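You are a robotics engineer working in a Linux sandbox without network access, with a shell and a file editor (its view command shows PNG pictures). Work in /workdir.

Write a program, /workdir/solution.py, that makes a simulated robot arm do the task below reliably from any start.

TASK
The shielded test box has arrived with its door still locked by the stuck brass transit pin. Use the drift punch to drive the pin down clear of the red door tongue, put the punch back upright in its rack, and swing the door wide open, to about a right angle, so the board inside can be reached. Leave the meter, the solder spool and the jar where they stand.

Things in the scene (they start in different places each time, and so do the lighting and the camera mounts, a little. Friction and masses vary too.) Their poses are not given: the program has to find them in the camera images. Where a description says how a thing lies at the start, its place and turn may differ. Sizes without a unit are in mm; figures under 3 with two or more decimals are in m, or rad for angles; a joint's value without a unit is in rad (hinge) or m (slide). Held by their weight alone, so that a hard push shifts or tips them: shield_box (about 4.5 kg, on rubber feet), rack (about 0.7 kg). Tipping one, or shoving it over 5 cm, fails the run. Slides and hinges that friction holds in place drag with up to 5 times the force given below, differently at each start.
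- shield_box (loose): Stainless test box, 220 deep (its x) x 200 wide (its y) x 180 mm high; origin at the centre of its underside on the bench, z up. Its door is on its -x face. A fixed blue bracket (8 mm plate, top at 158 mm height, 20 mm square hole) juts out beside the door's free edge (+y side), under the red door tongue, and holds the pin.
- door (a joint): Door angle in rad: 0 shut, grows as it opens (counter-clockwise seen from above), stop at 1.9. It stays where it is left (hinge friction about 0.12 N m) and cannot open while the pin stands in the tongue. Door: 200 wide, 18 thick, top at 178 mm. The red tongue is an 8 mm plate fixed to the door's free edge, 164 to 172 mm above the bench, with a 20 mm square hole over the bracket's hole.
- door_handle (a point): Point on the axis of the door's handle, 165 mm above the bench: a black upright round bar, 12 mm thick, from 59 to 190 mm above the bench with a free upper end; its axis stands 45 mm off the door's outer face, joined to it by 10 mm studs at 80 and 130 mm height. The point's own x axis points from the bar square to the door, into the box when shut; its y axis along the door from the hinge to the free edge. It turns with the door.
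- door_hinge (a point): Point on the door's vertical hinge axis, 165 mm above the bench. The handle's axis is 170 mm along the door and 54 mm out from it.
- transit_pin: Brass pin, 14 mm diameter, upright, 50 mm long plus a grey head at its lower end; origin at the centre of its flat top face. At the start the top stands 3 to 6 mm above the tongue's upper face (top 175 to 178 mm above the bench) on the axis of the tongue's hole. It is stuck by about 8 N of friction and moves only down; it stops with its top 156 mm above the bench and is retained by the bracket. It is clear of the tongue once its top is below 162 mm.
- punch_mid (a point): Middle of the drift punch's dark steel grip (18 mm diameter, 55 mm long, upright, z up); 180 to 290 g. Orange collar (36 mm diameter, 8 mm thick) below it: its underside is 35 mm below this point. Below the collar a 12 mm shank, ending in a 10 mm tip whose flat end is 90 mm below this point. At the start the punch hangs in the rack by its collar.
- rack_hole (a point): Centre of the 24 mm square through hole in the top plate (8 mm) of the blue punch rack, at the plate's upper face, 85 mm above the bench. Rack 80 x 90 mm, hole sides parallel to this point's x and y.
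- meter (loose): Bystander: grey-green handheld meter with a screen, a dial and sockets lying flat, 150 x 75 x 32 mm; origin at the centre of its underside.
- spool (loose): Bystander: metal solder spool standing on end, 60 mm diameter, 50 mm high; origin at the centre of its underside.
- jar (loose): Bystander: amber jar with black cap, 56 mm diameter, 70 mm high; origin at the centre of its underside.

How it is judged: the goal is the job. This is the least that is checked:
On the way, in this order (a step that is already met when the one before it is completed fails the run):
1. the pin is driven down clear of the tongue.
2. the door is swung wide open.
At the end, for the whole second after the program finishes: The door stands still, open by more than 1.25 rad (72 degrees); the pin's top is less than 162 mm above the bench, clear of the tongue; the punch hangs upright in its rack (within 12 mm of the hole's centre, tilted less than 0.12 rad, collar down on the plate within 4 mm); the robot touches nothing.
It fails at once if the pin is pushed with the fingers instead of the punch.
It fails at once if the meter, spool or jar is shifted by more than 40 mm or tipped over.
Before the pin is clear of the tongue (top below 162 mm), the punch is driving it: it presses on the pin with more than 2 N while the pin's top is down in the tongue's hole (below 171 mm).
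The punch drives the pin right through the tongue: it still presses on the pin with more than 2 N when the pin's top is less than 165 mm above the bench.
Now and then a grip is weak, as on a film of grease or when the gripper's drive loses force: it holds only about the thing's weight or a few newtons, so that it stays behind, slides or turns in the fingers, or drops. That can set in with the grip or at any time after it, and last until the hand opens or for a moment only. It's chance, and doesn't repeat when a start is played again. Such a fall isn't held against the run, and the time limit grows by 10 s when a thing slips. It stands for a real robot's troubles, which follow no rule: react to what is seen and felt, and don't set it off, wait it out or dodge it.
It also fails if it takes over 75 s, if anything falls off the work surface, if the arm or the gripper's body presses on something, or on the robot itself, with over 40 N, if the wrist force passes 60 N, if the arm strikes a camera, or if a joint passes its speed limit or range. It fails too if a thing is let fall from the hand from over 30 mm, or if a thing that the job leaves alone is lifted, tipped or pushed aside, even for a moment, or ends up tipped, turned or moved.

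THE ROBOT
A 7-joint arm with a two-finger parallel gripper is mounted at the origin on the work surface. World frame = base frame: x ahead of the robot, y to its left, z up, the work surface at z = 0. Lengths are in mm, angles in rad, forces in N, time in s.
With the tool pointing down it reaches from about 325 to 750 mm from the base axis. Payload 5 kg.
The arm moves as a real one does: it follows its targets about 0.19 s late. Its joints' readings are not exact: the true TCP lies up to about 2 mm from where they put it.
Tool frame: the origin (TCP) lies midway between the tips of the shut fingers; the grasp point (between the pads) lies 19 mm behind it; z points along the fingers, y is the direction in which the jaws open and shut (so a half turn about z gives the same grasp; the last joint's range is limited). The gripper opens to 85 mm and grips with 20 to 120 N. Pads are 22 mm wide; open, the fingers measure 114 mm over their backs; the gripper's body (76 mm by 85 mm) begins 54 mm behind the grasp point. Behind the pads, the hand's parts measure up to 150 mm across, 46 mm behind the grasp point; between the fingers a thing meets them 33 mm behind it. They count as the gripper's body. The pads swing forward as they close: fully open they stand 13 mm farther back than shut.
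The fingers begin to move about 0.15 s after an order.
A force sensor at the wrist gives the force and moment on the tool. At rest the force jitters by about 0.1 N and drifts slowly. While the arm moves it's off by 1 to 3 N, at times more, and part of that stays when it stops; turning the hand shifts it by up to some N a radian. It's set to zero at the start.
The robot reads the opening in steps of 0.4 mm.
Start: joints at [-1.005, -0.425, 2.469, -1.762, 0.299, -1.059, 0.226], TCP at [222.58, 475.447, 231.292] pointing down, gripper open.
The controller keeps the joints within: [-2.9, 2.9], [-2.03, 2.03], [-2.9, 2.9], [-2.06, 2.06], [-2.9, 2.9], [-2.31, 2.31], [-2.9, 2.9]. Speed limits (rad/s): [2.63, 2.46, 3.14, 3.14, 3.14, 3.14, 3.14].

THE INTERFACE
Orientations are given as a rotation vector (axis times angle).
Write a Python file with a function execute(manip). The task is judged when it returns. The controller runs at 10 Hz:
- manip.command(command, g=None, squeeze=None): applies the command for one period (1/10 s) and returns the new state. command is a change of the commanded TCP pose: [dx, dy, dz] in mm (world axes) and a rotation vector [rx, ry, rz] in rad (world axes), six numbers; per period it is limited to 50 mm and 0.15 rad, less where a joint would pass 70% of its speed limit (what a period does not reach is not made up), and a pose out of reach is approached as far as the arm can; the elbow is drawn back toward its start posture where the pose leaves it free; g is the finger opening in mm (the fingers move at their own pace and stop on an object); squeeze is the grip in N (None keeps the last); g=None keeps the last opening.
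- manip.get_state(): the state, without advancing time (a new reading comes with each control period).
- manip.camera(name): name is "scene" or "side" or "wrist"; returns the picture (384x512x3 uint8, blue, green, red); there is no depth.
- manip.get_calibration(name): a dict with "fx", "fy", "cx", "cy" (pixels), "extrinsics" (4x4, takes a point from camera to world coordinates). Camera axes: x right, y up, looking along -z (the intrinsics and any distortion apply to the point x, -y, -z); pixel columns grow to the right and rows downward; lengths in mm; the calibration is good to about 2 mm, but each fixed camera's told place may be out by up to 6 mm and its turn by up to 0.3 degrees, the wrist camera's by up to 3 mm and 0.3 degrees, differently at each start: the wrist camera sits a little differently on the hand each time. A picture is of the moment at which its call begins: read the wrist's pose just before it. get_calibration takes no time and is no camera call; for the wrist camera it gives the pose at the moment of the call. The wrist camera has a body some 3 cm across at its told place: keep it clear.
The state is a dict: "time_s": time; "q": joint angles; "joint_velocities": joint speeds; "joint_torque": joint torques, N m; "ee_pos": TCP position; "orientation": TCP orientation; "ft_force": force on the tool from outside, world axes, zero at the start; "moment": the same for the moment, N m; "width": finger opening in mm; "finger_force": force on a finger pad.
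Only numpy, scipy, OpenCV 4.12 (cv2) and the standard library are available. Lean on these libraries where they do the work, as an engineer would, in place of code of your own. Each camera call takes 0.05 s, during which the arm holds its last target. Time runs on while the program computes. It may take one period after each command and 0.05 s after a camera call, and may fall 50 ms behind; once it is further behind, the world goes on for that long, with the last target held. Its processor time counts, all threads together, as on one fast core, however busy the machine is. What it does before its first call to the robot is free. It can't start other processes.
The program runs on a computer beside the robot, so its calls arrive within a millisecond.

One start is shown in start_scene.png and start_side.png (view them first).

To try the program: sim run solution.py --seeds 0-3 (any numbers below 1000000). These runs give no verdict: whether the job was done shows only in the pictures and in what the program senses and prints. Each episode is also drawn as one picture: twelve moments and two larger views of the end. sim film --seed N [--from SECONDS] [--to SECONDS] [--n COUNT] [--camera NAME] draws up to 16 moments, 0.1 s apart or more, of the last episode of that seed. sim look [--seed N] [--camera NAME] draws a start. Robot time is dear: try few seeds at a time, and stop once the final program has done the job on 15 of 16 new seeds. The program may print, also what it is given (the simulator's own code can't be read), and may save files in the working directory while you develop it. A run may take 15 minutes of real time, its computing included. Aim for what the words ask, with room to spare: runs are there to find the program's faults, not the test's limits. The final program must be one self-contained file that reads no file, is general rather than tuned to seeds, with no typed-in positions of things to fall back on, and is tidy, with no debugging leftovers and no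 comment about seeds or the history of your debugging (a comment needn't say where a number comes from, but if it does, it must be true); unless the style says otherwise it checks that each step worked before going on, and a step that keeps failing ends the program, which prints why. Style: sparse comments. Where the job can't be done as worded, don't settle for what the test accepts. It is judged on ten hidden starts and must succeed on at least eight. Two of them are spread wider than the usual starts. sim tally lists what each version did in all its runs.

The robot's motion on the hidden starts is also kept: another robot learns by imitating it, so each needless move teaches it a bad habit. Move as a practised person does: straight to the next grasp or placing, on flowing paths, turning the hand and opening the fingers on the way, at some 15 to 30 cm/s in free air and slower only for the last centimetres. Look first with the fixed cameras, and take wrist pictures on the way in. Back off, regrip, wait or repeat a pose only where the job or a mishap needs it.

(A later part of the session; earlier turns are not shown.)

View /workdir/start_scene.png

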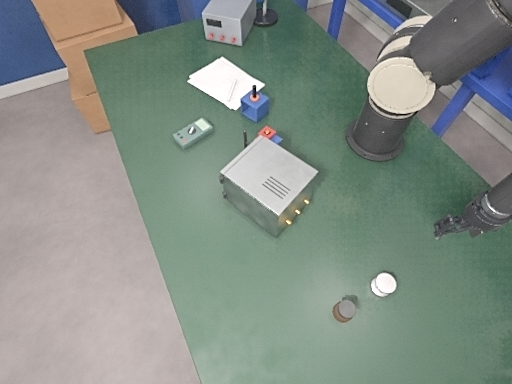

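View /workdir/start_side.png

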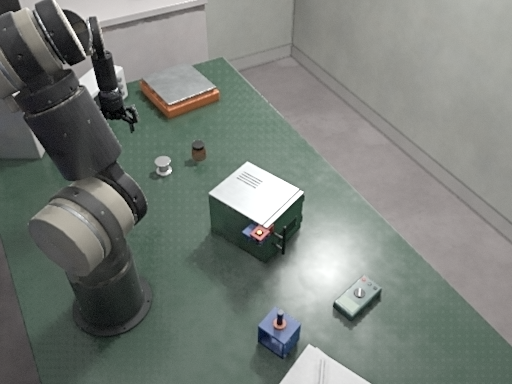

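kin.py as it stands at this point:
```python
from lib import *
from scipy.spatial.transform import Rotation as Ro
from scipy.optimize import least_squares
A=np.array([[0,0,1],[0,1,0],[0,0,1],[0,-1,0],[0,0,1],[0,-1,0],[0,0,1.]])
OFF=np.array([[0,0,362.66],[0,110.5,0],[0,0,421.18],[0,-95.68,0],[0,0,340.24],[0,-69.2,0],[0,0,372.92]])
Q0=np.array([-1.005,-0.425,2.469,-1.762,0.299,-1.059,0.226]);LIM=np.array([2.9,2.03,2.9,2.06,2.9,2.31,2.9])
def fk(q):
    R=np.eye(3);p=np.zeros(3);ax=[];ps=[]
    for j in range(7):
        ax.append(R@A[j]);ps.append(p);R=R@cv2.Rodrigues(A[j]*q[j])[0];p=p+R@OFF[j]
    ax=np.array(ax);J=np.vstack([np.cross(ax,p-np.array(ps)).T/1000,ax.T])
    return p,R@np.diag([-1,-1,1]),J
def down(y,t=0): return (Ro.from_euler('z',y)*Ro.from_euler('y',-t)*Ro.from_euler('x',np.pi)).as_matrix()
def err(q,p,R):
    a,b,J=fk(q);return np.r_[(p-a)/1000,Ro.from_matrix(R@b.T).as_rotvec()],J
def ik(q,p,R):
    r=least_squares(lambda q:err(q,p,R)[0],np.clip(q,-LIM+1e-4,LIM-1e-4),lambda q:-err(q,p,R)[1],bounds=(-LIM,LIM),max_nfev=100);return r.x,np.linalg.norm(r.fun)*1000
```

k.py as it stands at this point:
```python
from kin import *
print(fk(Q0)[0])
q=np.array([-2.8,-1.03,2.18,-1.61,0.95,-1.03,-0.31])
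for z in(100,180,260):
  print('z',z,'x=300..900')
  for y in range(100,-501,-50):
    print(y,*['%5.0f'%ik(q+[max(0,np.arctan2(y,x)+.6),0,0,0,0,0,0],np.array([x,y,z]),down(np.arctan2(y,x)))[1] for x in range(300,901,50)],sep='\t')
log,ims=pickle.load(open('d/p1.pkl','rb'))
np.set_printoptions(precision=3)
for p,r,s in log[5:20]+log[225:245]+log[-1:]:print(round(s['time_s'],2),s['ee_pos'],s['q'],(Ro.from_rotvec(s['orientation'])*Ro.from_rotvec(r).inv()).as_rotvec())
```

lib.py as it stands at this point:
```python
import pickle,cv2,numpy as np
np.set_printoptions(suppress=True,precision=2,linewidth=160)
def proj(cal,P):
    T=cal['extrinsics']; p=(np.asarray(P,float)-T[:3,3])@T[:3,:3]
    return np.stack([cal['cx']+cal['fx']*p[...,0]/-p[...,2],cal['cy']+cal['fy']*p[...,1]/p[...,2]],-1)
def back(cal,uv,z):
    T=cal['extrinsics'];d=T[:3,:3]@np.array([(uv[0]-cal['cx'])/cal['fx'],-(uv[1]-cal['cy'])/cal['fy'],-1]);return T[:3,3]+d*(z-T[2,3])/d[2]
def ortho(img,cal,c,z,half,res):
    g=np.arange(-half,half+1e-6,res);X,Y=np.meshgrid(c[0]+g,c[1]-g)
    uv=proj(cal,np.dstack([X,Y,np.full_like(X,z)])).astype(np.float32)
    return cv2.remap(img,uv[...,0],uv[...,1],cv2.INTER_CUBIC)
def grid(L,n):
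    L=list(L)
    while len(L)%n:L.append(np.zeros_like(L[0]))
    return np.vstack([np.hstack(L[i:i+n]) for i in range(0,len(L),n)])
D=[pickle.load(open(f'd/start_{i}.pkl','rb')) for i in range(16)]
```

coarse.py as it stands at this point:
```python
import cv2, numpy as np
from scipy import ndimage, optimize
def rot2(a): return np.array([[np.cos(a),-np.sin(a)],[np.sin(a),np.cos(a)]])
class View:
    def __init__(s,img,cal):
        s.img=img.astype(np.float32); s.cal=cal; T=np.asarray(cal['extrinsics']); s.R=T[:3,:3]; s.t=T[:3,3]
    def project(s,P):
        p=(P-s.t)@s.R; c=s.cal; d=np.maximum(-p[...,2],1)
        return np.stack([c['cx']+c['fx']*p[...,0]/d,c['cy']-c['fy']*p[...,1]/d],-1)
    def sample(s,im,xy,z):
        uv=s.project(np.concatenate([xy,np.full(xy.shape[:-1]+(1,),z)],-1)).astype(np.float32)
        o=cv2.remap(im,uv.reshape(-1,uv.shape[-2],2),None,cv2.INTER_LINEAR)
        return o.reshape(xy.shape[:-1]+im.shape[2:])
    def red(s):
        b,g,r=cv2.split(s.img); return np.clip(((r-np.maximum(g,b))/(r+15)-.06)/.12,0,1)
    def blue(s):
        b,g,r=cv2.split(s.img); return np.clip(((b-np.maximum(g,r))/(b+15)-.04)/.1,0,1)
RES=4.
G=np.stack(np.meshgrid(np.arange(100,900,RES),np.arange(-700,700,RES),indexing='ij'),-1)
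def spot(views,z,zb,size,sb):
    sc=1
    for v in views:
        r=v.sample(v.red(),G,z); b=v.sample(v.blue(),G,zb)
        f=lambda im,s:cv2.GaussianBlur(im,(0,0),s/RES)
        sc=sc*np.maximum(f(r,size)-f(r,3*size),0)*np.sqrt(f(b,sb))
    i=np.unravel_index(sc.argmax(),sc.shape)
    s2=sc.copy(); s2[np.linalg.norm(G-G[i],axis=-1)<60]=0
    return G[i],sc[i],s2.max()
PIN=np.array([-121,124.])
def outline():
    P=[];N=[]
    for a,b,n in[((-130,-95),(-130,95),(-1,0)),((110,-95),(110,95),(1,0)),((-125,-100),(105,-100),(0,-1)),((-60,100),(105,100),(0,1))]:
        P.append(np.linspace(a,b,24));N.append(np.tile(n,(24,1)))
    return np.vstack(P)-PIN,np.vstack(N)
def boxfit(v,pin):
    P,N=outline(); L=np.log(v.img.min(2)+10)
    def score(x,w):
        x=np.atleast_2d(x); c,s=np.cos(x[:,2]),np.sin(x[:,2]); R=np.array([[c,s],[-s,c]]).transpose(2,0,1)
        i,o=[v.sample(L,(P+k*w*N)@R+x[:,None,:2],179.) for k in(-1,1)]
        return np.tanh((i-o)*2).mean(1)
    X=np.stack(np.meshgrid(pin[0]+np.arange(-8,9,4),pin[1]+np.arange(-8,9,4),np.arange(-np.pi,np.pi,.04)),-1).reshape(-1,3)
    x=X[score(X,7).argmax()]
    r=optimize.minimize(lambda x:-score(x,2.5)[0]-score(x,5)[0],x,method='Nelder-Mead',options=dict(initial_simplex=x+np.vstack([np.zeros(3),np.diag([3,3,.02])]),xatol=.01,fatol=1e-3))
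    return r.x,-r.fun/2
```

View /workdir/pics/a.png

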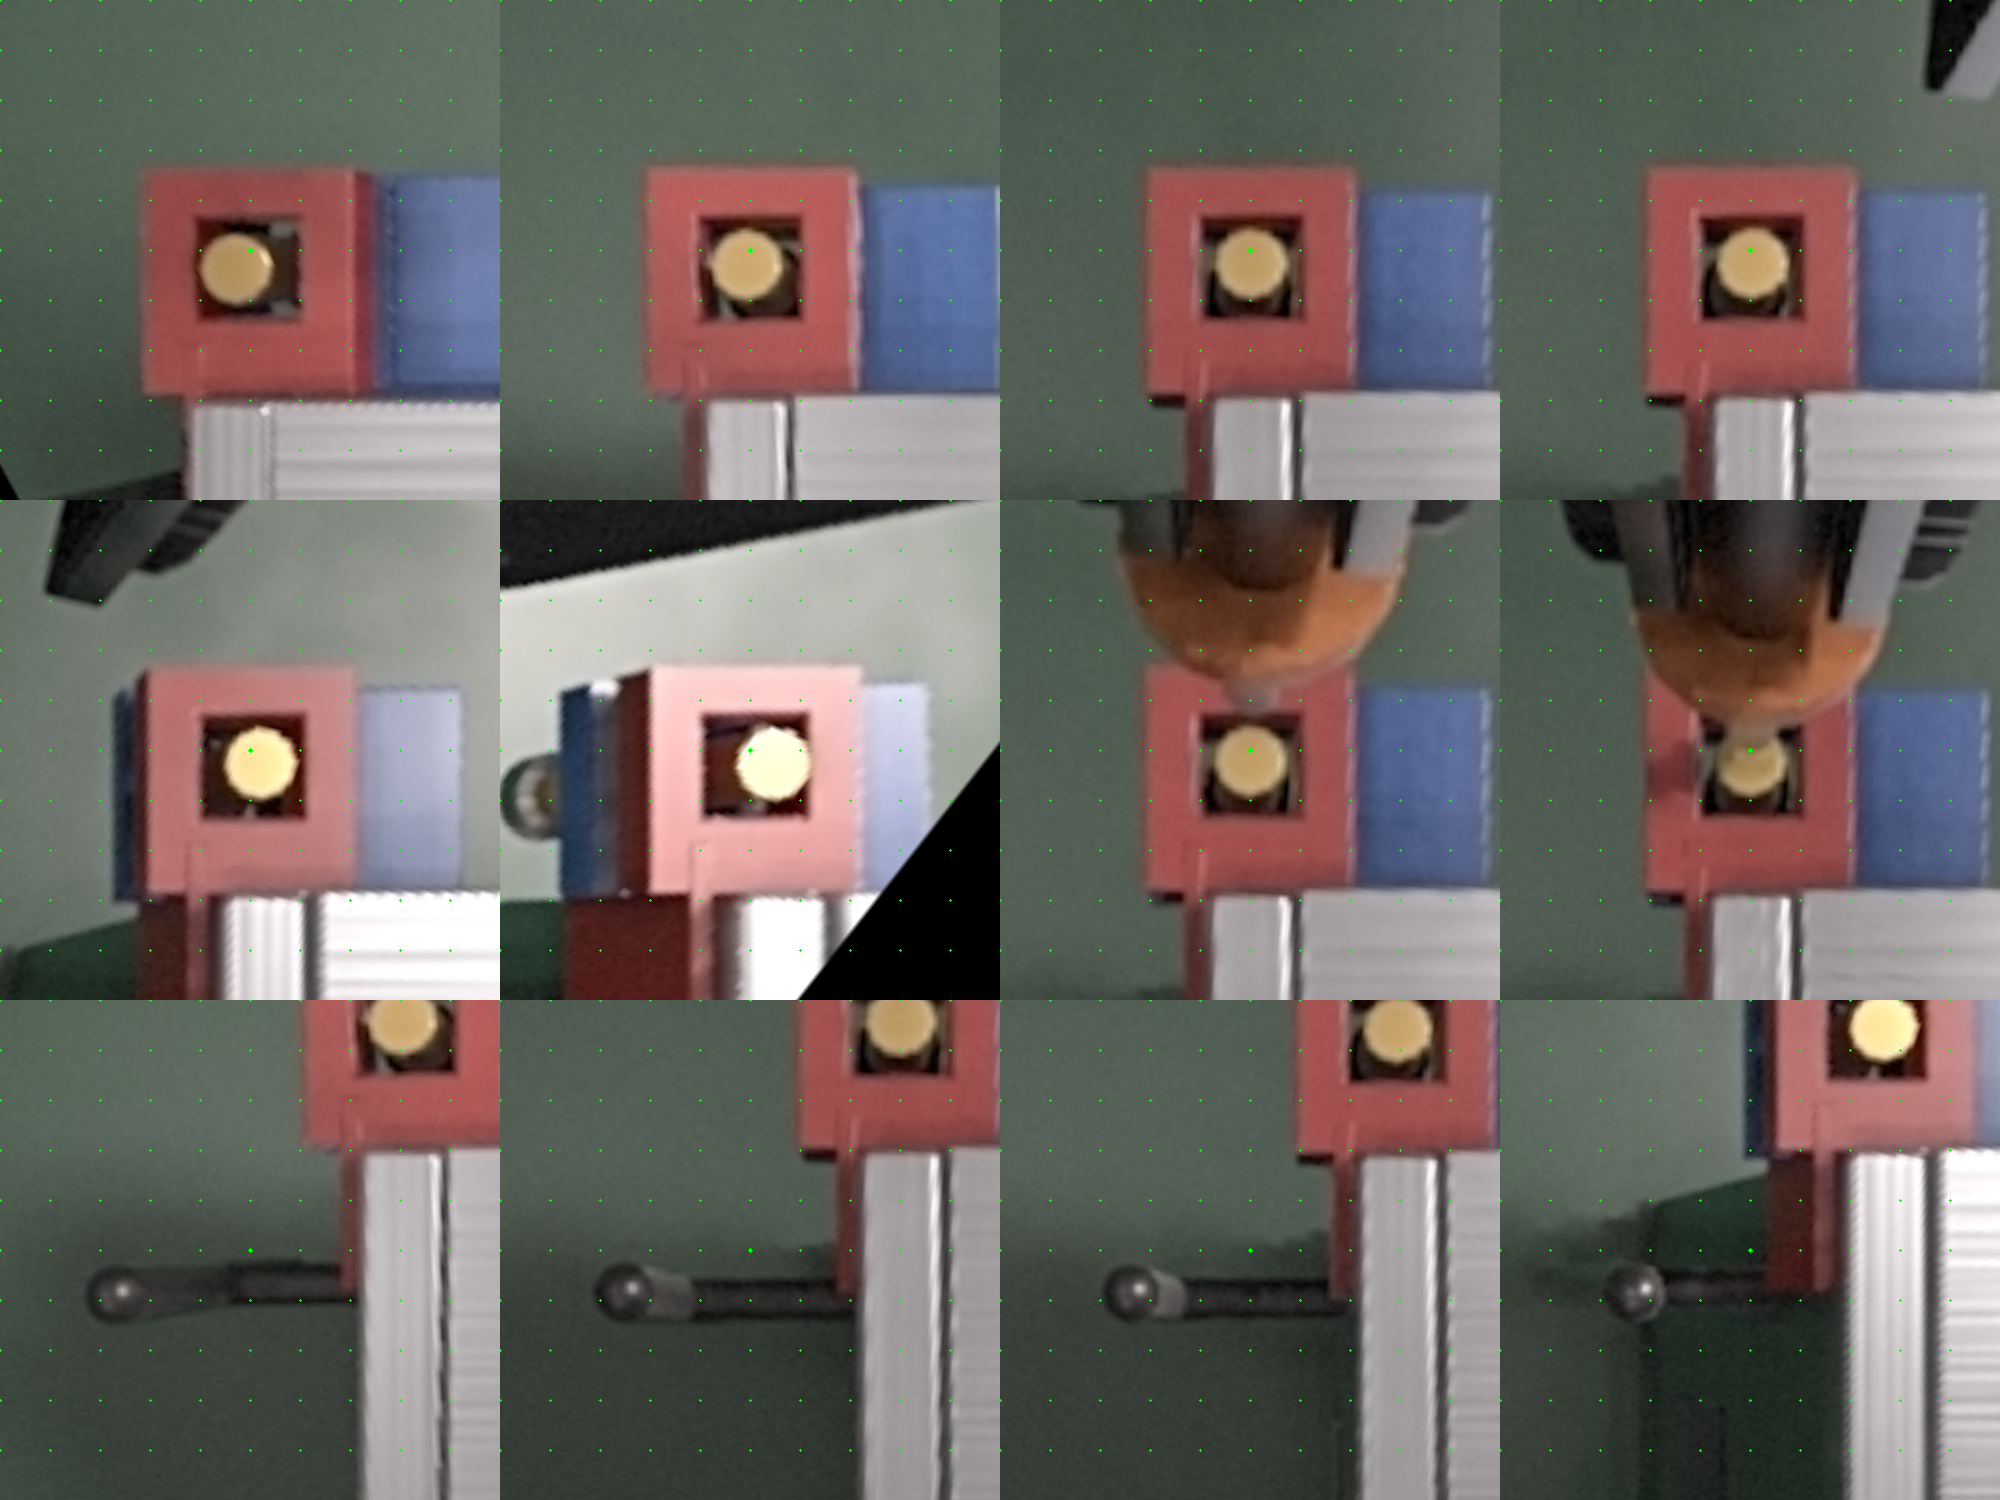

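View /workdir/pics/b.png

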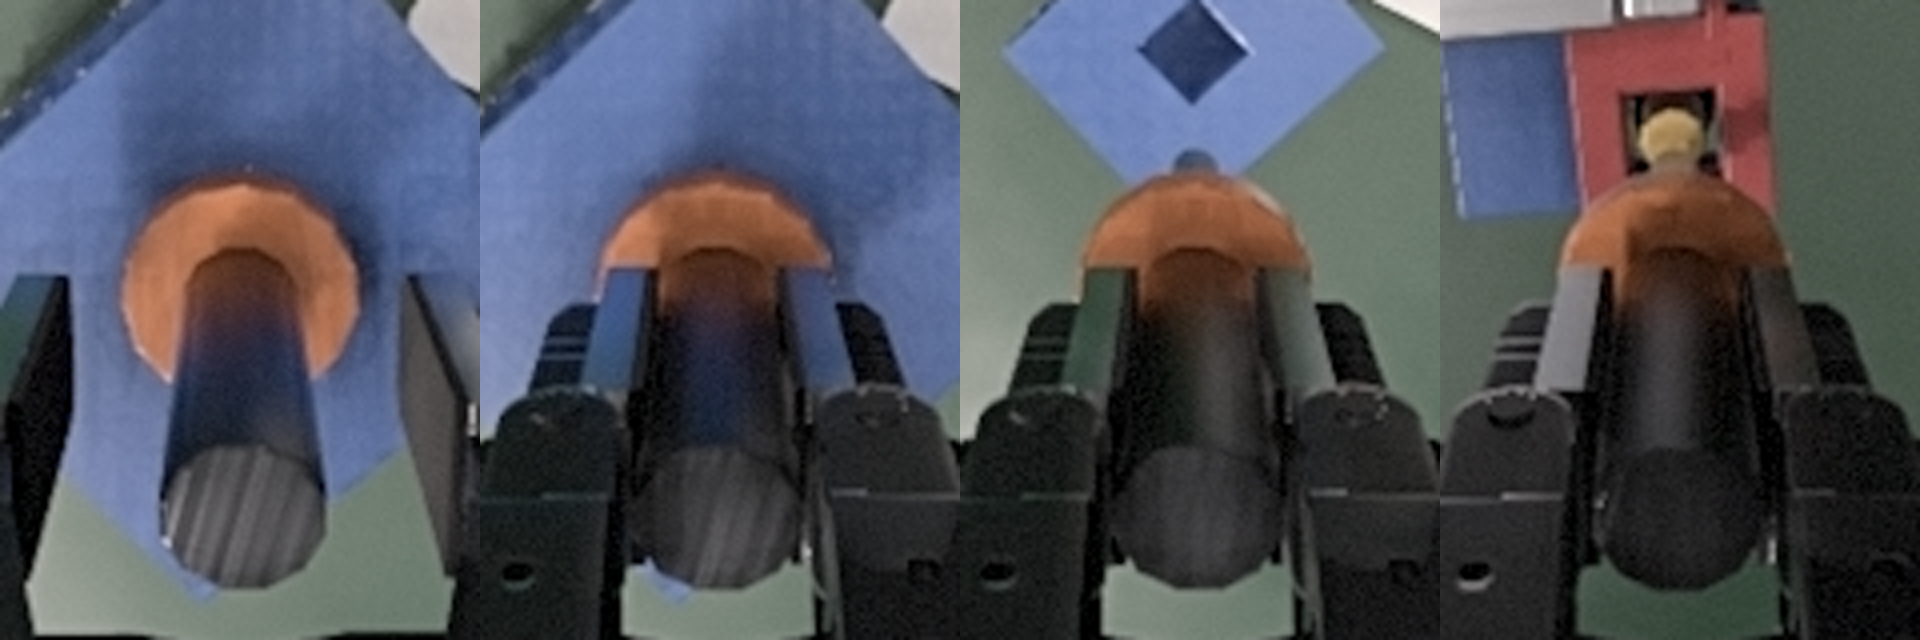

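```bash
cd /workdir; cat >> kin.py <<'E'
def ctl(q,p,R,k=.1,n=12):
    for it in range(n):
        e,J=err(q,p,R);Ji=J.T@np.linalg.inv(J@J.T+1e-5*np.eye(6))
        dq=Ji@e
        if it==0:dq=dq+k*(np.eye(7)-Ji@J)@(Q0-q)
        elif np.linalg.norm(e)<1e-5:break
        q=np.clip(q+dq,-LIM,LIM)
    return q,np.linalg.norm(e)*1000
E
cat > k.py <<'E'
from kin import *
log,ims=pickle.load(open('d/p1.pkl','rb'))
idx=[12,18,27,40,53,85,105,133,141,190,225]
for k in(0,.02,.05,.1,.2):
    q=Q0.copy();Q=[]
    for p,r,s in log[:230]:
        q,e=ctl(q,p,Ro.from_rotvec(r).as_matrix(),k,60);Q.append(q)
    print(k,np.array([abs(Q[i-2]-log[i][2]['q']).max() for i in idx]))
E
python k.py
```

```text
0 [0.17 0.12 0.23 0.09 0.04 0.02 0.04 0.25 0.28 0.02 0.06]
0.02 [0.14 0.1  0.15 0.07 0.04 0.03 0.08 0.09 0.12 0.04 0.13]
0.05 [0.12 0.08 0.12 0.05 0.04 0.04 0.18 0.26 0.3  0.05 0.22]
0.1 [0.09 0.07 0.11 0.04 0.04 0.06 0.25 0.32 0.34 0.06 0.24]
0.2 [0.07 0.06 0.11 0.05 0.04 0.08 0.28 0.34 0.35 0.08 0.24]
```

```bash
cd /workdir; cat > k.py <<'E'
from kin import *
p0=fk(Q0)[0]
for z in(350,480,540,620):
  for r in(440,480,520,560,600,650,700,740):
    out=[]
    for rel in(-1.5,0,1.5):
        q=Q0.copy()
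        for u in np.linspace(0,1,40):
            a=1.13*(1-u);rr=525+(r-525)*u;q,e=ctl(q,np.array([rr*np.cos(a),rr*np.sin(a),250]),down(a+rel*u),.02)
        for zz in np.linspace(250,z-373,20):q,e=ctl(q,np.array([r,0,zz]),down(rel),.02)
        out.append(f'{q} {e:.0f}')
    print(z,r,*out)
E
python k.py
```

```text
350 440 [-2.15 -1.03  2.46 -2.06  1.32 -0.59  0.82] 6 [-2.2  -0.94  2.59 -2.06  1.16 -0.48 -0.52] 18 [-2.31 -0.79  2.88 -2.06  0.67 -0.3  -1.51] 90
350 480 [-2.22 -1.01  2.52 -1.95  1.11 -0.58  1.02] 0 [-2.33 -0.86  2.8  -1.99  0.69 -0.41 -0.07] 0 [-2.38 -0.81  2.9  -2.02  0.49 -0.36 -1.37] 12
350 520 [-2.25 -1.06  2.48 -1.82  1.06 -0.66  1.08] 0 [-2.35 -0.92  2.74 -1.86  0.69 -0.51 -0.08] 0 [-2.43 -0.85  2.9  -1.89  0.42 -0.45 -1.33] 6
350 560 [-2.28 -1.12  2.45 -1.68  1.02 -0.74  1.14] 0 [-2.38 -0.98  2.7  -1.71  0.67 -0.6  -0.07] 0 [-2.48 -0.9   2.9  -1.74  0.37 -0.54 -1.31] 1
350 600 [-2.33 -1.17  2.43 -1.54  0.97 -0.81  1.21] 0 [-2.42 -1.04  2.68 -1.56  0.65 -0.69 -0.05] 0 [-2.52 -0.96  2.89 -1.59  0.35 -0.64 -1.3 ] 0
350 650 [-2.4  -1.24  2.43 -1.34  0.91 -0.91  1.3 ] 0 [-2.47 -1.13  2.66 -1.36  0.62 -0.81 -0.01] 0 [-2.56 -1.05  2.88 -1.38  0.33 -0.76 -1.3 ] 0
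350 700 [-2.48 -1.31  2.44 -1.1   0.83 -1.    1.41] 0 [-2.54 -1.22  2.65 -1.12  0.58 -0.94  0.05] 0 [-2.61 -1.15  2.86 -1.13  0.32 -0.9  -1.29] 0
350 740 [-2.56 -1.37  2.47 -0.87  0.75 -1.09  1.52] 0 [-2.6  -1.3   2.66 -0.89  0.54 -1.05  0.11] 0 [-2.66 -1.24  2.85 -0.9   0.32 -1.03 -1.28] 0
480 440 [-1.96 -0.82  2.12 -2.06  1.   -0.83  1.04] 35 [-1.96 -0.74  2.2  -2.06  0.91 -0.77 -0.35] 55 [-2.28 -0.35  2.9  -2.06  0.14 -0.61 -0.98] 165
480 480 [-2.04 -0.81  2.22 -1.97  0.89 -0.83  1.17] 0 [-2.13 -0.6   2.51 -2.02  0.55 -0.69  0.03] 0 [-2.23 -0.51  2.71 -2.04  0.34 -0.66 -1.24] 0
480 520 [-2.12 -0.87  2.23 -1.83  0.88 -0.9   1.19] 0 [-2.2  -0.68  2.51 -1.87  0.56 -0.77  0.  ] 0 [-2.32 -0.59  2.74 -1.89  0.33 -0.73 -1.26] 0
480 560 [-2.19 -0.93  2.25 -1.69  0.86 -0.96  1.23] 0 [-2.27 -0.76  2.52 -1.72  0.57 -0.85 -0.01] 0 [-2.39 -0.67  2.76 -1.73  0.32 -0.8  -1.28] 0
480 600 [-2.26 -0.99  2.27 -1.53  0.84 -1.03  1.28] 0 [-2.34 -0.84  2.53 -1.56  0.57 -0.93  0.  ] 0 [-2.45 -0.75  2.77 -1.57  0.32 -0.88 -1.29] 0
480 650 [-2.35 -1.06  2.31 -1.32  0.81 -1.11  1.36] 0 [-2.42 -0.94  2.54 -1.34  0.56 -1.03  0.03] 0 [-2.52 -0.85  2.79 -1.35  0.32 -1.   -1.29] 0
480 700 [-2.46 -1.13  2.35 -1.07  0.76 -1.2   1.45] 0 [-2.51 -1.04  2.57 -1.09  0.54 -1.15  0.08] 0 [-2.59 -0.97  2.8  -1.1   0.32 -1.12 -1.29] 0
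480 740 [-2.56 -1.2   2.42 -0.83  0.7  -1.29  1.55] 0 [-2.59 -1.14  2.6  -0.84  0.51 -1.26  0.13] 0 [-2.64 -1.09  2.8  -0.85  0.32 -1.25 -1.27] 0
540 440 [-1.86 -0.67  2.01 -2.06  0.79 -0.92  1.21] 7 [-1.85 -0.57  2.09 -2.06  0.66 -0.86 -0.15] 38 [-2.27 -0.21  2.9  -2.06  0.07 -0.8  -0.9 ] 93
540 480 [-1.96 -0.73  2.07 -1.93  0.79 -0.97  1.23] 0 [-2.02 -0.48  2.37 -1.99  0.45 -0.84  0.1 ] 0 [-2.13 -0.38  2.59 -2.01  0.27 -0.82 -1.2 ] 0
540 520 [-2.06 -0.79  2.12 -1.79  0.79 -1.02  1.25] 0 [-2.13 -0.58  2.41 -1.84  0.49 -0.91  0.05] 0 [-2.25 -0.48  2.65 -1.85  0.29 -0.88 -1.23] 0
540 560 [-2.15 -0.85  2.16 -1.65  0.79 -1.08  1.28] 0 [-2.22 -0.67  2.44 -1.68  0.51 -0.98  0.03] 0 [-2.34 -0.57  2.69 -1.69  0.29 -0.94 -1.26] 0
540 600 [-2.23 -0.91  2.2  -1.49  0.78 -1.14  1.32] 0 [-2.3  -0.76  2.46 -1.52  0.52 -1.05  0.03] 0 [-2.42 -0.66  2.72 -1.52  0.3  -1.02 -1.28] 0
540 650 [-2.34 -0.99  2.26 -1.27  0.76 -1.22  1.39] 0 [-2.4  -0.87  2.5  -1.29  0.52 -1.15  0.05] 0 [-2.5  -0.78  2.75 -1.3   0.31 -1.12 -1.28] 0
540 700 [-2.46 -1.07  2.32 -1.01  0.72 -1.31  1.48] 0 [-2.51 -0.98  2.54 -1.03  0.52 -1.27  0.1 ] 0 [-2.58 -0.91  2.77 -1.03  0.31 -1.25 -1.28] 0
540 740 [-2.57 -1.15  2.41 -0.75  0.67 -1.41  1.59] 0 [-2.6  -1.09  2.58 -0.76  0.5  -1.39  0.16] 0 [-2.65 -1.04  2.78 -0.77  0.32 -1.38 -1.26] 0
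620 440 [-1.73 -0.6   1.78 -1.96  0.65 -1.13  1.28] 0 [-1.53 -0.2   1.88 -2.06  0.22 -1.04  0.24] 0 [-1.99 -0.    2.62 -2.06  0.   -1.07 -0.87] 12
620 480 [-1.87 -0.64  1.9  -1.84  0.66 -1.16  1.3 ] 0 [-1.86 -0.33  2.17 -1.91  0.32 -1.06  0.18] 0 [-1.99 -0.21  2.45 -1.93  0.15 -1.06 -1.11] 0
620 520 [-1.99 -0.7   1.99 -1.7   0.68 -1.2   1.32] 0 [-2.03 -0.46  2.28 -1.75  0.39 -1.11  0.12] 0 [-2.17 -0.35  2.55 -1.76  0.22 -1.09 -1.19] 0
620 560 [-2.11 -0.76  2.06 -1.55  0.69 -1.25  1.35] 0 [-2.16 -0.57  2.34 -1.59  0.44 -1.17  0.08] 0 [-2.29 -0.47  2.61 -1.59  0.25 -1.15 -1.23] 0
620 600 [-2.21 -0.82  2.13 -1.39  0.7  -1.31  1.39] 0 [-2.27 -0.67  2.4  -1.42  0.46 -1.23  0.08] 0 [-2.39 -0.58  2.66 -1.42  0.27 -1.21 -1.26] 0
620 650 [-2.35 -0.91  2.21 -1.16  0.7  -1.39  1.45] 0 [-2.4  -0.79  2.45 -1.18  0.49 -1.33  0.09] 0 [-2.49 -0.71  2.7  -1.18  0.29 -1.31 -1.27] 0
620 700 [-2.49 -1.01  2.3  -0.87  0.68 -1.49  1.55] 0 [-2.53 -0.93  2.51 -0.88  0.5  -1.45  0.14] 0 [-2.59 -0.86  2.73 -0.89  0.31 -1.44 -1.26] 0
620 740 [-2.63 -1.11  2.42 -0.54  0.63 -1.61  1.67] 0 [-2.64 -1.06  2.58 -0.56  0.48 -1.59  0.21] 0 [-2.67 -1.02  2.76 -0.56  0.32 -1.59 -1.23] 0
```

```bash
cd /workdir; cat > solution.py <<'E'
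"""Drive the transit pin down with the punch, rack the punch, swing the door open.

A hand pose is (x, y, z, yaw, lean): the grasp point, the heading of the camera's side of the
hand, and the lean of the wrist toward that side, about the jaws' axis. Units: mm, rad, N, s.
"""
import cv2
import numpy as np
from scipy import optimize
from scipy.spatial.transform import Rotation

cv2.setNumThreads(1)
X, Y, Z = np.eye(3)
UP = np.eye(5)[2]

JOINT_AXES = np.array([Z, Y, Z, -Y, Z, -Y, Z])
LINKS = np.array([362.66, 110.5, 421.18, 95.68, 340.24, 69.2, 353.92])[:, None] * JOINT_AXES
JOINT_RANGE = np.array([2.9, 2.03, 2.9, 2.06, 2.9, 2.31, 2.9])
GRASP_TO_TCP = 19.0
LAG = 0.19
# Centres and half sizes, from the grasp point: pads, linkage, body, camera, wrist.
HAND_BOXES = np.array([[[0, 0, 0], [11, 34, 19]], [[0, 0, -50], [20, 68, 25]],
                       [[0, 0, -170], [40, 43, 116]], [[66, 0, -123], [18, 18, 18]],
                       [[0, 0, -354], [70, 130, 70]]], float)

# The box's parts, in its own axes from the pin.
HINGE = np.array([0.0, -225.0])
HANDLE = np.array([-54.0, -55.0])
LID = np.array([[-9.0, -225.0], [231.0, -25.0]])
LID_Z, TONGUE_Z, BRACKET_Z, HANDLE_TOP_Z = 180.0, 172.0, 158.0, 190.0
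PIN_HIGHEST_Z, PIN_DRIVEN_Z = 178.0, 157.5
HANDLE_GRIP_Z = 171.0
DOOR_OPEN = np.pi / 2

# The punch, along its axis from the collar's upper face.
PUNCH_TOP, PUNCH_GRIP, PUNCH_TIP = 54.5, 28.0, -63.0
RACK_Z, COLLAR_Z = 85.0, 93.0

TRAVEL_Z = 255.0
CARRY_Z = HANDLE_TOP_Z + 18 + PUNCH_GRIP - PUNCH_TIP
PUNCH_OPENING, HANDLE_OPENING = 42.0, 34.0
TRIES = 4


class Failed(Exception):
    pass


def turn(axis, angle):
    cross = np.cross(np.eye(3), axis)
    angle = np.asarray(angle)[..., None, None]
    return np.eye(3) + np.sin(angle) * cross + (1 - np.cos(angle)) * (cross @ cross)


def turn2(angle):
    return turn(Z, angle)[..., :2, :2]


def hand_axes(pose):
    return turn(Z, pose[..., 3]) @ turn(Y, pose[..., 4]) * [1, -1, -1]


def at_height(xy, z):
    xy = np.asarray(xy, float)
    return np.concatenate([xy, np.full(xy.shape[:-1] + (1,), z)], -1)


def lattice(*ranges):
    return np.stack(np.meshgrid(*ranges, indexing="ij"), -1).reshape(-1, len(ranges))


def span(half, step):
    count = round(half / step)
    return np.arange(-count, count + 1) * float(step)


def unit(v):
    return v / np.maximum(np.linalg.norm(v, axis=-1, keepdims=True), 1e-9)


def ring(radius, count=24):
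    return radius * turn2(np.linspace(0, 2 * np.pi, count, endpoint=False))[:, :, 0]


def rectangle(low, high, count):
    """Points along a rectangle's sides (-x, +x, +y, -y) and their outward normals."""
    (x0, y0), (x1, y1) = low, high
    sides = [((x0, y0), (x0, y1)), ((x1, y0), (x1, y1)), ((x0, y1), (x1, y1)), ((x0, y0), (x1, y0))]
    points = np.vstack([np.linspace(a, b, count + 2)[1:-1] for a, b in sides])
    return points, np.repeat([[-1.0, 0], [1, 0], [0, 1], [0, -1]], count, axis=0)


# ---------------------------------------------------------------- seeing

class View:
    def __init__(self, picture, calibration):
        self.calibration = calibration
        frame = np.asarray(calibration["extrinsics"], float)
        self.axes, self.eye = frame[:3, :3], frame[:3, 3]
        picture = picture.astype(np.float32)
        b, g, r = cv2.split(picture)
        self.tone = np.sqrt(picture + 4)
        self.pale = np.log(np.minimum(np.minimum(b, g), r) + 10)
        self.red = np.clip(((r - np.maximum(g, b)) / (r + 15) - 0.06) / 0.12, 0, 1)
        self.blue = np.clip(((b - np.maximum(g, r)) / (b + 15) - 0.04) / 0.1, 0, 1)

    def project(self, points):
        c = self.calibration
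        p = (points - self.eye).astype(np.float32) @ self.axes.astype(np.float32)
        depth = np.maximum(-p[..., 2], 1)
        return np.stack([c["cx"] + c["fx"] * p[..., 0] / depth,
                         c["cy"] - c["fy"] * p[..., 1] / depth], -1).astype(np.float32)

    def sample(self, layer, points):
        return cv2.remap(layer, self.project(points), None, cv2.INTER_LINEAR,
                         borderMode=cv2.BORDER_REPLICATE if layer is self.tone else cv2.BORDER_CONSTANT)

    def contrast(self, points, normals):
        """Mean edge strength along each candidate outline."""
        pixel = np.linalg.norm(points[0, 0] - self.eye) / self.calibration["fx"]
        step = (self.sample(self.tone, points + 0.8 * pixel * normals)
                - self.sample(self.tone, points - 0.8 * pixel * normals))
        return (np.einsum("ijk,ijk->ij", step, step) ** 0.25).mean(1)

    def red_match(self, inside, outside, shifts):
        scores = (self.sample(self.red, inside + shifts[:, None]).mean(1)
                  - self.sample(self.red, outside + shifts[:, None]).mean(1))
        best = scores > scores.max() - 0.03
        return shifts[best].mean(0), scores.max()

    def locate(self, inside, outside, points, normals, reach):
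        """Level shift that puts a red part's model on its picture, or None."""
        shift, match = self.red_match(inside, outside, lattice(span(reach, 2), span(reach, 2), [0]))
        if match < 0.4:
            return None
        for half, step in ((4.2, 0.6), (0.6, 0.15)):
            shifts = shift + lattice(span(half, step), span(half, step), [0])
            shift = shifts[self.contrast(points + shifts[:, None], normals).argmax()]
        return shift

    def clear_of_fingers(self, point):
        u, v = self.project(point)
        return 35 < u < 477 and 35 < v < 215


def punch_outline(collar, axis, eye, in_hand):
    """The punch's edges seen from eye, and their normals."""
    front = unit(np.cross(np.cross(axis, eye - collar), axis))
    side = np.cross(axis, front)
    arcs = [(0, 18, 1.15 if in_hand else 2.4, 26), (-8, 18, 1.1, 14), (0, 9, 1.1, 8),
            (PUNCH_TOP, 9, 2.9, 16)]
    if in_hand:
        arcs.append((PUNCH_TIP, 5, 1.3, 10))
    points, normals = [], []
    for height, radius, half, count in arcs:
        angles = np.linspace(-half, half, count)[:, None]
        out = np.cos(angles) * front + np.sin(angles) * side
        points.append(collar + height * axis + radius * out)
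        normals.append(out)
    return np.vstack(points), np.vstack(normals)


def sight_collar(view, xy, reach, in_hand=False):
    collar = at_height(xy, COLLAR_Z)
    out = at_height(ring(1), 0)
    out = out[out @ unit((view.eye - collar) * [1, 1, 0]) > (0.4 if in_hand else -0.7)]
    shift = view.locate(collar + 14 * out, collar + 23 * out - 6 * Z,
                        *punch_outline(collar, Z, view.eye, in_hand), reach)
    return None if shift is None else collar + shift


def tongue_patches():
    inside = np.vstack([rectangle((-h, -h), (h, h), 5)[0] for h in (13, 18)])
    outside = np.vstack([rectangle((-26, -25), (26, 25), 7)[0][:21], ring(4, 8)])
    return inside, outside


def sight_tongue(view, xy, yaw, reach):
    hole = at_height(xy, TONGUE_Z)
    rim, rim_normals = rectangle((-21, -25), (21, 20), 10)
    gap, gap_normals = rectangle((-10, -10), (10, 10), 8)
    inside, outside, points, normals = (
        at_height(p @ turn2(yaw).T, 0) for p in
        (*tongue_patches(), np.vstack([rim[:30], gap]), np.vstack([rim_normals[:30], gap_normals])))
    shift = view.locate(hole + inside, hole + outside, hole + points, normals, reach)
    return None if shift is None else hole + shift


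CELL = 4.0
BENCH = np.stack(np.meshgrid(np.arange(100, 900, CELL), np.arange(-700, 700, CELL), indexing="ij"), -1)


def blur(plan, size):
    return cv2.GaussianBlur(plan, (0, 0), size / CELL)


def find_red_on_blue(views, red_z, blue_z, size, name):
    """Where both fixed cameras see a red spot at one height beside blue at another."""
    score = 1.0
    for view in views:
        red = view.sample(view.red, at_height(BENCH, red_z))
        blue = view.sample(view.blue, at_height(BENCH, blue_z))
        score = score * np.maximum(blur(red, size) - blur(red, 3 * size), 0) * np.sqrt(blur(blue, 32) + 1e-3)
    if score.max() < 5e-4:
        raise Failed(f"the fixed cameras do not show the {name}")
    return BENCH[np.unravel_index(score.argmax(), score.shape)]


def fit_lid(view, pin):
    """Score and (pin x, pin y, box yaw) from the outline of the box's pale top."""
    points, normals = rectangle(*LID, 20)

    def score(poses, width):
        axes = turn2(-poses[:, 2])
        inner, outer = (view.sample(view.pale, at_height((points + w * normals) @ axes + poses[:, None, :2], LID_Z))
                        for w in (-width, width))
        return np.tanh(2 * (inner - outer)).mean(1)

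    poses = lattice(pin[0] + span(8, 4), pin[1] + span(8, 4), span(np.pi, 0.04))
    start = poses[score(poses, 7).argmax()]
    simplex = start + np.vstack([np.zeros(3), np.diag([3, 3, 0.02])])
    fit = optimize.minimize(lambda p: -score(p[None], 2.5)[0] - score(p[None], 5)[0], start, method="Nelder-Mead",
                            options={"initial_simplex": simplex, "xatol": 0.1, "fatol": 1e-3})
    return -fit.fun / 2, fit.x


def find_box(views):
    pin = find_red_on_blue(views, TONGUE_Z, BRACKET_Z, 16, "door tongue")
    fits = [fit_lid(view, pin) for view in views]
    score, best = max(fits, key=lambda fit: fit[0])
    if score < 0.3:
        raise Failed("the fixed cameras do not show the box's outline")
    box = np.mean([pose for _, pose in fits if abs(pose[2] - best[2]) < 0.02], axis=0)
    return box[:2], box[2]


class Survey:
    """Least squares over all sightings for the landmarks' places and the wrist camera's offset."""
    SLOTS = {"pin": 0, "rack": 2, "gripped": 4}

    def __init__(self, pin, rack):
        self.rows, self.values = [], []
        self.seen = dict.fromkeys(self.SLOTS, 0)
        self.grip_rows = (np.eye(10)[4:6], np.zeros(2))
        self.add(np.eye(10)[:4] / 6, np.r_[pin, rack] / 6)
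        self.add(np.eye(10)[6:] / 1.7, np.zeros(4))

    def add(self, rows, values):
        self.rows.append(rows)
        self.values.append(values)
        self.solve()

    def solve(self):
        self.solution = np.linalg.lstsq(np.vstack([*self.rows, self.grip_rows[0]]),
                                        np.hstack([*self.values, self.grip_rows[1]]), rcond=None)[0]

    def equations(self, name, point, view):
        ray = point - view.eye
        parallax = np.c_[np.eye(2), -ray[:2] / ray[2]]
        rows = np.eye(10)[self.SLOTS[name]:][:2]
        rows[:, 6:] = -parallax @ np.c_[view.hand_axes, Z]
        error = 0.5 * (np.linalg.norm(ray) / 200) ** 2
        return rows / error, point[:2] / error

    def sighted(self, name, point, view):
        if point is not None:
            self.seen[name] += 1
            self.add(*self.equations(name, point, view))

    def gripped(self, point, view):
        """The gripped collar lies midway between the jaws."""
        rows, values = self.equations("gripped", point, view)
        across = view.hand_axes[:2, 1] / 0.2
        self.grip_rows = (np.vstack([rows, across @ np.eye(10)[4:6]]), np.r_[values, across @ view.hand[:2]])
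        self.solve()

    def __getitem__(self, name):
        return self.solution[self.SLOTS[name]:][:2]


# ---------------------------------------------------------------- choosing the hand's yaw and lean

def kinematics(q):
    axes, point = np.eye(3), np.zeros((len(q), 3))
    spins, pivots = [], []
    for axis, link, angle in zip(JOINT_AXES, LINKS, q.T):
        axes = axes @ turn(axis, angle)
        spins.append(axes @ axis)
        pivots.append(point)
        point = point + axes @ link
    spins = np.stack(spins, 1)
    jacobian = np.concatenate([np.cross(spins, point[:, None] - np.stack(pivots, 1)) / 1000, spins], 2)
    return point, axes * [-1, -1, 1], jacobian.swapaxes(1, 2)


def wrist_point(pose):
    return pose[..., :3] - LINKS[6, 2] * hand_axes(pose)[..., 2]


def bulge(start, end):
    """Outward bow of a move that keeps the elbow from folding up against its limit."""
    wrist = wrist_point((start + end) / 2)
    least = np.sqrt(np.maximum(535.0 ** 2 - (wrist[..., 2] - LINKS[0, 2]) ** 2, 0))
    bow = np.zeros(wrist.shape[:-1] + (5,))
    lack = np.clip(least - np.linalg.norm(wrist[..., :2], axis=-1), 0,
                   0.2 * np.linalg.norm((end - start)[..., :2], axis=-1))
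    bow[..., :2] = unit(wrist[..., :2]) * lack[..., None]
    return bow


def strain(q, poses, steps=5):
    """How far each candidate's run through the poses takes the joints into their limits."""
    poses = np.broadcast_arrays(*poses)
    q = np.tile(q, (len(poses[0]), 1))
    worst = np.zeros(len(q))
    for start, end in zip(poses, poses[1:]):
        bow = bulge(start, end)
        for u in np.r_[np.arange(1, steps + 1) / steps, 1]:
            pose = start + u * (end - start) + 4 * u * (1 - u) * bow
            point, axes, jacobian = kinematics(q)
            error = np.c_[(pose[:, :3] - point) / 1000, np.cross(axes, hand_axes(pose), axis=1).sum(2) / 2]
            transposed = jacobian.swapaxes(1, 2)
            q = q + (transposed @ np.linalg.solve(jacobian @ transposed + 1e-4 * np.eye(6), error[..., None]))[..., 0]
        margin = np.minimum((JOINT_RANGE - abs(q)).min(1), np.minimum(-q[:, 3] - 0.65, abs(q[:, 5]) - 0.2))
        worst = np.maximum(worst, 0.1 - margin)
    return worst


def crowding(poses, obstacles):
    """How far the hand comes inside 15 mm of the obstacle points."""
    local = (obstacles - poses[:, None, :3]) @ hand_axes(poses)
    gap = np.min([(abs(local - centre) - half).max(2).min(1) for centre, half in HAND_BOXES], axis=0)
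    return np.maximum(15 - gap, 0)


# ---------------------------------------------------------------- moving

class Stroke:
    """A change of pose with eased ends; strokes that overlap in time add up to a rounded path."""

    def __init__(self, change, speed=280.0, ramp=0.45, bow=0.0):
        self.change, self.bow, self.start = change, bow, 0.0
        cruise = max(np.linalg.norm(change[:3]) / speed, np.linalg.norm(change[3:]) / 0.95)
        self.ramp = min(ramp, max(np.sqrt(ramp * cruise), 0.1))
        self.duration = self.ramp + max(cruise, self.ramp)

    def share(self, t):
        def run(t):
            eased = np.clip(t, 0, self.ramp)
            return (eased - np.sin(np.pi * eased / self.ramp) * self.ramp / np.pi) / 2 + np.maximum(t - self.ramp, 0)
        return (run(t) - run(t - self.duration + self.ramp)) / (self.duration - self.ramp)

    def time_to(self, distance):
        times = np.linspace(0, self.duration, 30)
        return np.interp(distance, self.share(times) * np.linalg.norm(self.change[:3]), times)

    def rest(self, now):
        u = self.share(now - self.start)
        return (1 - u) * (self.change - 4 * u * self.bow)


class Arm:
    def __init__(self, manip):
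        self.manip = manip
        self.pose = np.zeros(5)
        self.opening = self.squeeze = None
        self.clock = 0.0
        self.read(manip.get_state())
        self.pose = self.measured.copy()
        self.halt()

    def read(self, state):
        self.state = state
        self.force = np.array(state["ft_force"])
        self.axes = Rotation.from_rotvec(state["orientation"]).as_matrix()
        self.point = state["ee_pos"] - GRASP_TO_TCP * self.axes[:, 2]
        yaw = np.arctan2(self.axes[0, 1], -self.axes[1, 1])
        yaw = self.pose[3] + (yaw - self.pose[3] + np.pi) % (2 * np.pi) - np.pi
        self.measured = np.r_[self.point, yaw, np.arctan2(-self.axes[2, 0], -self.axes[2, 2])]

    def look(self, name="wrist"):
        calibration = self.manip.get_calibration(name)
        view = View(self.manip.camera(name), calibration)
        view.hand, view.hand_axes = self.point, self.axes
        self.clock += 0.05
        return view

    def fingers(self, opening, squeeze=None):
        self.opening, self.squeeze = opening, squeeze

    def halt(self):
        self.goal, self.strokes = self.pose.copy(), []

    def add(self, stroke, delay=0.0):
        stroke.start = self.clock + delay
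        self.strokes.append(stroke)
        self.goal = self.goal + stroke.change

    def steer(self, xy):
        if np.linalg.norm(xy - self.goal[:2]) > 0.1:
            self.add(Stroke(np.r_[xy - self.goal[:2], 0, 0, 0], 100))

    def hop(self, goal, top, leave, arrive, descent=220.0):
        """Up, across and down, moving sideways only above the heights leave and arrive."""
        start = self.goal
        top = max(top, start[2], goal[2])
        up, down = Stroke((top - start[2]) * UP, 250, 0.35), Stroke((goal[2] - top) * UP, descent)
        across = Stroke((goal - start) * (1 - UP), bow=bulge(start + up.change, goal - down.change))
        wait = up.time_to(leave - start[2]) if leave > start[2] else 0.0
        early = down.time_to(top - arrive) if top > arrive else 0.0
        self.add(up)
        self.add(across, wait)
        self.add(down, max(wait + across.duration - early, up.duration - up.ramp))

    def time_left(self):
        return max([s.start + s.duration - self.clock for s in self.strokes], default=0.0)

    def step(self):
        self.clock += 0.1
        self.strokes = [s for s in self.strokes if s.start + s.duration > self.clock + 1e-6]
        change = self.goal - sum(s.rest(self.clock) for s in self.strokes) - self.pose
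        change /= max(1, np.linalg.norm(change[:3]) / 49, np.linalg.norm(change[3:]) / 0.148)
        spin = Rotation.from_matrix(hand_axes(self.pose + change) @ hand_axes(self.pose).T).as_rotvec()
        self.pose = self.pose + change
        self.read(self.manip.command(np.r_[change[:3], spin], g=self.opening, squeeze=self.squeeze))

    def moving(self, until=0.0):
        """Step through the strokes, yielding the count of periods."""
        count = 0
        while self.time_left() > until:
            self.step()
            count += 1
            yield count

    def finish(self, until=0.0):
        for _ in self.moving(until):
            pass

    def settle(self, tolerance, axes=3):
        """Let the arm catch up, and make up for whatever the controller cut off on the way."""
        for count in range(1, 26):
            if np.linalg.norm((self.measured - self.goal)[:axes]) < tolerance:
                return
            if count % 7 == 0:
                goal, self.pose = self.goal, self.measured.copy()
                self.halt()
                self.add(Stroke(goal - self.pose, 100))
                self.finish()
            self.step()
        raise Failed("the arm does not reach its target")

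    def close(self, squeeze):
        self.fingers(0.0, squeeze)
        for count in range(12):
            width = self.state["width"]
            self.step()
            if count > 2 and abs(self.state["width"] - width) < 0.5:
                break
        return self.state["width"]

    def release(self, opening):
        self.fingers(opening)
        for _ in range(10):
            if self.state["width"] > opening - 9:
                break
            self.step()


# ---------------------------------------------------------------- the job

class Job:
    def __init__(self, manip):
        self.arm = Arm(manip)
        views = [self.arm.look("scene"), self.arm.look("side")]
        pin, self.box_yaw = find_box(views)
        self.survey = Survey(pin, find_red_on_blue(views, COLLAR_Z, RACK_Z, 12, "punch"))
        self.door = 0.0

    def on_box(self, xy):
        return self.survey["pin"] + xy @ turn2(self.box_yaw).T

    def on_door(self, xy, angle):
        return self.on_box(HINGE + (xy - HINGE) @ turn2(-angle))

    def obstacles(self):
        return np.vstack([at_height(self.on_box(rectangle(*LID, 8)[0]), LID_Z),
                          at_height(self.on_box(lattice([-21, 0, 21, 50], [-25, 0, 20])), TONGUE_Z),
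                          *[at_height(self.on_box(HANDLE), z) for z in (100, 130, 160, HANDLE_TOP_Z)]])

    def beside_rack(self, low, high):
        """Height above which the hand may travel at the rack: the nearer the box, the higher."""
        gap = np.linalg.norm(self.obstacles()[:, :2] - self.survey["rack"], axis=1).min()
        return np.interp(gap, [80, 200], [high, low])

    def look_for(self, *names):
        view = self.arm.look()
        for name in names:
            xy, reach = self.survey[name], 4 if self.survey.seen[name] > 1 else 20
            if name == "pin" and view.clear_of_fingers(at_height(xy, TONGUE_Z)):
                self.survey.sighted(name, sight_tongue(view, xy, self.box_yaw, reach), view)
            if name == "rack" and view.clear_of_fingers(at_height(xy, COLLAR_Z)):
                self.survey.sighted(name, sight_collar(view, xy, reach), view)
        return view

    def near(self, name, distance):
        return np.linalg.norm(self.arm.point[:2] - self.survey[name]) < distance

    def plan_punch(self):
        yaw, swing, lean = lattice(np.arange(-1.0, 2.1, 0.2), [-0.8, -0.4, 0, 0.4], [0.2, 0.28, 0.36, 0.44, 0.52]).T
        ones = np.ones((len(yaw), 1))
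        rack = np.c_[ones * at_height(self.survey["rack"], COLLAR_Z + PUNCH_GRIP), yaw, lean]
        pin = np.c_[ones * at_height(self.survey["pin"], PIN_DRIVEN_Z - PUNCH_TIP + PUNCH_GRIP), yaw + swing, lean]
        cost = (30 * strain(self.arm.state["q"], [self.arm.pose, rack, pin]) + 0.3 * crowding(rack, self.obstacles())
                + 3 * lean + 0.15 * abs(yaw - self.arm.pose[3]) + 0.3 * abs(swing))
        self.rack_turn, self.pin_yaw = rack[cost.argmin(), 3:], pin[cost.argmin(), 3]

    def take_punch(self):
        arm = self.arm
        arm.fingers(PUNCH_OPENING)
        arm.hop(np.r_[self.survey["rack"], COLLAR_Z + PUNCH_GRIP, self.rack_turn], TRAVEL_Z, 0,
                self.beside_rack(205, 240), 150)
        for count in arm.moving():
            names = [name for name in ("pin", "rack") if self.near(name, 170)]
            if names and count % 3 == 0 and arm.time_left() > 0.15:
                self.look_for(*names)
                arm.steer(self.survey["rack"])
        arm.settle(3)
        arm.close(100)
        view = arm.look()
        collar = sight_collar(view, self.survey["rack"], 6, in_hand=True)
        self.survey.gripped(collar, view)
        self.grip = arm.measured.copy()

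    def tip_offset(self, yaw):
        return turn(Z, yaw - self.grip[3]) @ (at_height(self.survey["gripped"], COLLAR_Z + PUNCH_TIP) - self.grip[:3])

    def drive_pin(self):
        arm = self.arm

        def over(z):
            return np.r_[at_height(self.survey["pin"], z) - self.tip_offset(self.pin_yaw), self.pin_yaw, self.grip[4]]
        arm.hop(over(PIN_HIGHEST_Z + 5), CARRY_Z, self.beside_rack(195, CARRY_Z - 25), CARRY_Z - 6, 100)
        for count in arm.moving():
            if count % 3 == 0 and self.near("pin", 150):
                self.look_for("pin")
                arm.steer(over(0)[:2])
        arm.settle(1.5, 2)
        rest = arm.force[2]
        bottom = over(PIN_DRIVEN_Z)[2]
        for count in range(80):
            load, left = arm.force[2] - rest, arm.point[2] - bottom
            if left < 0.5 or load > 48:
                break
            arm.goal[2] -= 0.1 * min(16, 3 + 1.5 * left, max(0.6 * (45 - load), 3))
            arm.step()
            if count % 4 == 0:
                arm.look()

    def rack_punch(self):
        arm = self.arm
        goal = np.r_[at_height(self.survey["rack"], COLLAR_Z + PUNCH_TIP) - self.tip_offset(self.grip[3]), self.grip[3:]]
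        arm.hop(goal + 65 * UP, CARRY_Z, CARRY_Z - 15, self.beside_rack(215, CARRY_Z - 20))
        for count in arm.moving():
            if count % 5 == 0:
                arm.look()
        arm.settle(2.5, 2)
        arm.add(Stroke(-64 * UP, 100))
        arm.finish()
        arm.settle(1.5)
        arm.release(HANDLE_OPENING)

    def open_door(self):
        arm = self.arm
        yaw, lean = lattice(arm.pose[3] + span(3.0, 0.2), span(0.5, 0.1)).T

        def holding(angle, yaw, lean):
            return np.stack(np.broadcast_arrays(*self.on_door(HANDLE, angle), HANDLE_GRIP_Z, yaw + angle, lean), -1)
        cost = (30 * strain(arm.state["q"], [arm.pose] + [holding(a, yaw, lean) for a in (0, DOOR_OPEN / 2, DOOR_OPEN)], 4)
                + abs(lean) + 0.3 * abs(yaw - arm.pose[3]))
        yaw, lean = yaw[cost.argmin()], lean[cost.argmin()]
        arm.hop(holding(0, yaw, lean), 235, self.beside_rack(185, 222), 225, 120)
        for count in arm.moving():
            if count % 3 == 0 and self.near("pin", 170) and arm.time_left() > 0.15:
                self.look_for("pin")
                arm.steer(self.on_door(HANDLE, 0))
        arm.settle(3)
        rest = arm.force.copy()
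        arm.close(25)
        swing = Stroke(np.r_[0, 0, 0, DOOR_OPEN, 0], ramp=0.7)
        give = np.zeros(5)
        for t in np.arange(0.1, swing.duration + 0.35, 0.1):
            out = unit(arm.point[:2] - self.on_box(HINGE))
            give[:2] += 0.02 * out * ((arm.force - rest)[:2] @ out)
            give[2] += 0.02 * (arm.force - rest)[2]
            arm.goal = holding(DOOR_OPEN * swing.share(t), yaw, lean) + give
            arm.step()
        arm.release(HANDLE_OPENING)
        arm.add(Stroke(65 * UP))
        arm.finish()
        arm.look()


def execute(manip):
    try:
        job = Job(manip)
        job.plan_punch()
        job.take_punch()
        job.drive_pin()
        job.rack_punch()
        job.open_door()
    except Failed as failure:
        print("Stopped:", failure)
E
cat > wrap.txt <<'E'

import pickle as _pk, sys as _sys, hashlib as _h, traceback as _tb
_exec=execute
class _M:
    def __init__(s,m): s.m=m;s.log=[];s.ims=[];s.job=None
    def where(s):
        f=_sys._getframe(2);n=[]
        while f:
            o=f.f_locals.get('self')
            if isinstance(o,Job): s.job=o;n.append(f.f_code.co_name)
            f=f.f_back
        return '/'.join(x for x in n[::-1] if x!='run')
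    def get_state(s): return s.m.get_state()
    def get_calibration(s,n): s.cal=s.m.get_calibration(n);return s.cal
    def camera(s,n):
        st=s.m.get_state();im=s.m.camera(n);s.ims.append((s.where(),im,s.cal,st,n));return im
    def command(s,c,g=None,squeeze=None):
        w=s.where()
        if '_fault' in globals(): g,squeeze=_fault(s,w,g,squeeze)
        st=s.m.command(c,g=g,squeeze=squeeze);s.log.append((w,s.job.arm.pose.copy(),st,g));return st
def execute(m):
    M=_M(m)
    try:_exec(M)
    except Exception: _tb.print_exc(file=_sys.stdout)
    finally:
        j=M.job
        key=_h.md5(M.ims[0][2]['extrinsics'].round(1).tobytes()).hexdigest()[:6]
        info={k:v for k,v in vars(j).items() if isinstance(v,(float,np.ndarray))}
        if hasattr(j,'survey'):info.update(sol=j.survey.solution,rows=j.survey.rows,vals=j.survey.values,seen=j.survey.seen)
        _pk.dump((M.log,M.ims,info),open(f'd/r_{key}.pkl','wb'));print('KEY',key)
    for n in('scene','side'):M.get_calibration(n);M.camera(n)
    _pk.dump((M.log,M.ims,info),open(f'd/r_{key}.pkl','wb'))
E
cat > go.sh <<'E'
cat solution.py wrap.txt $2 > t.py; sim run t.py --seeds $1 > out.txt; grep -v -e KEY -e 'printed:' out.txt | sed 's/(forces smoothed.*limit)//'
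awk '/^seed [0-9]+:/{s=$2+0} /KEY/{system("mv d/r_"$2".pkl d/run_"s".pkl")}' out.txt
E
cat > lg.py <<'E'
from lib import *
import sys
from scipy.spatial.transform import Rotation as Ro
log,ims,info=pickle.load(open(f'd/run_{sys.argv[1]}.pkl','rb'))
a,b=map(float,sys.argv[2:4]) if len(sys.argv)>3 else (0,99)
print({k:v for k,v in info.items() if k not in('rows','vals')})
for w,p,s,g in log[::int(sys.argv[4]) if len(sys.argv)>4 else 1]:
    if a<=s['time_s']<=b:
        pt=s['ee_pos']-19*Ro.from_rotvec(s['orientation']).as_matrix()[:,2]
        print(f"{s['time_s']:.2f} {w[-16:]}",pt.round(1),(p[:3]-pt).round(1),p[3:],'F',s['ft_force'].round(1),round(s['width'],1),round(s['finger_force']))
E
sh go.sh 7; python lg.py 7
```

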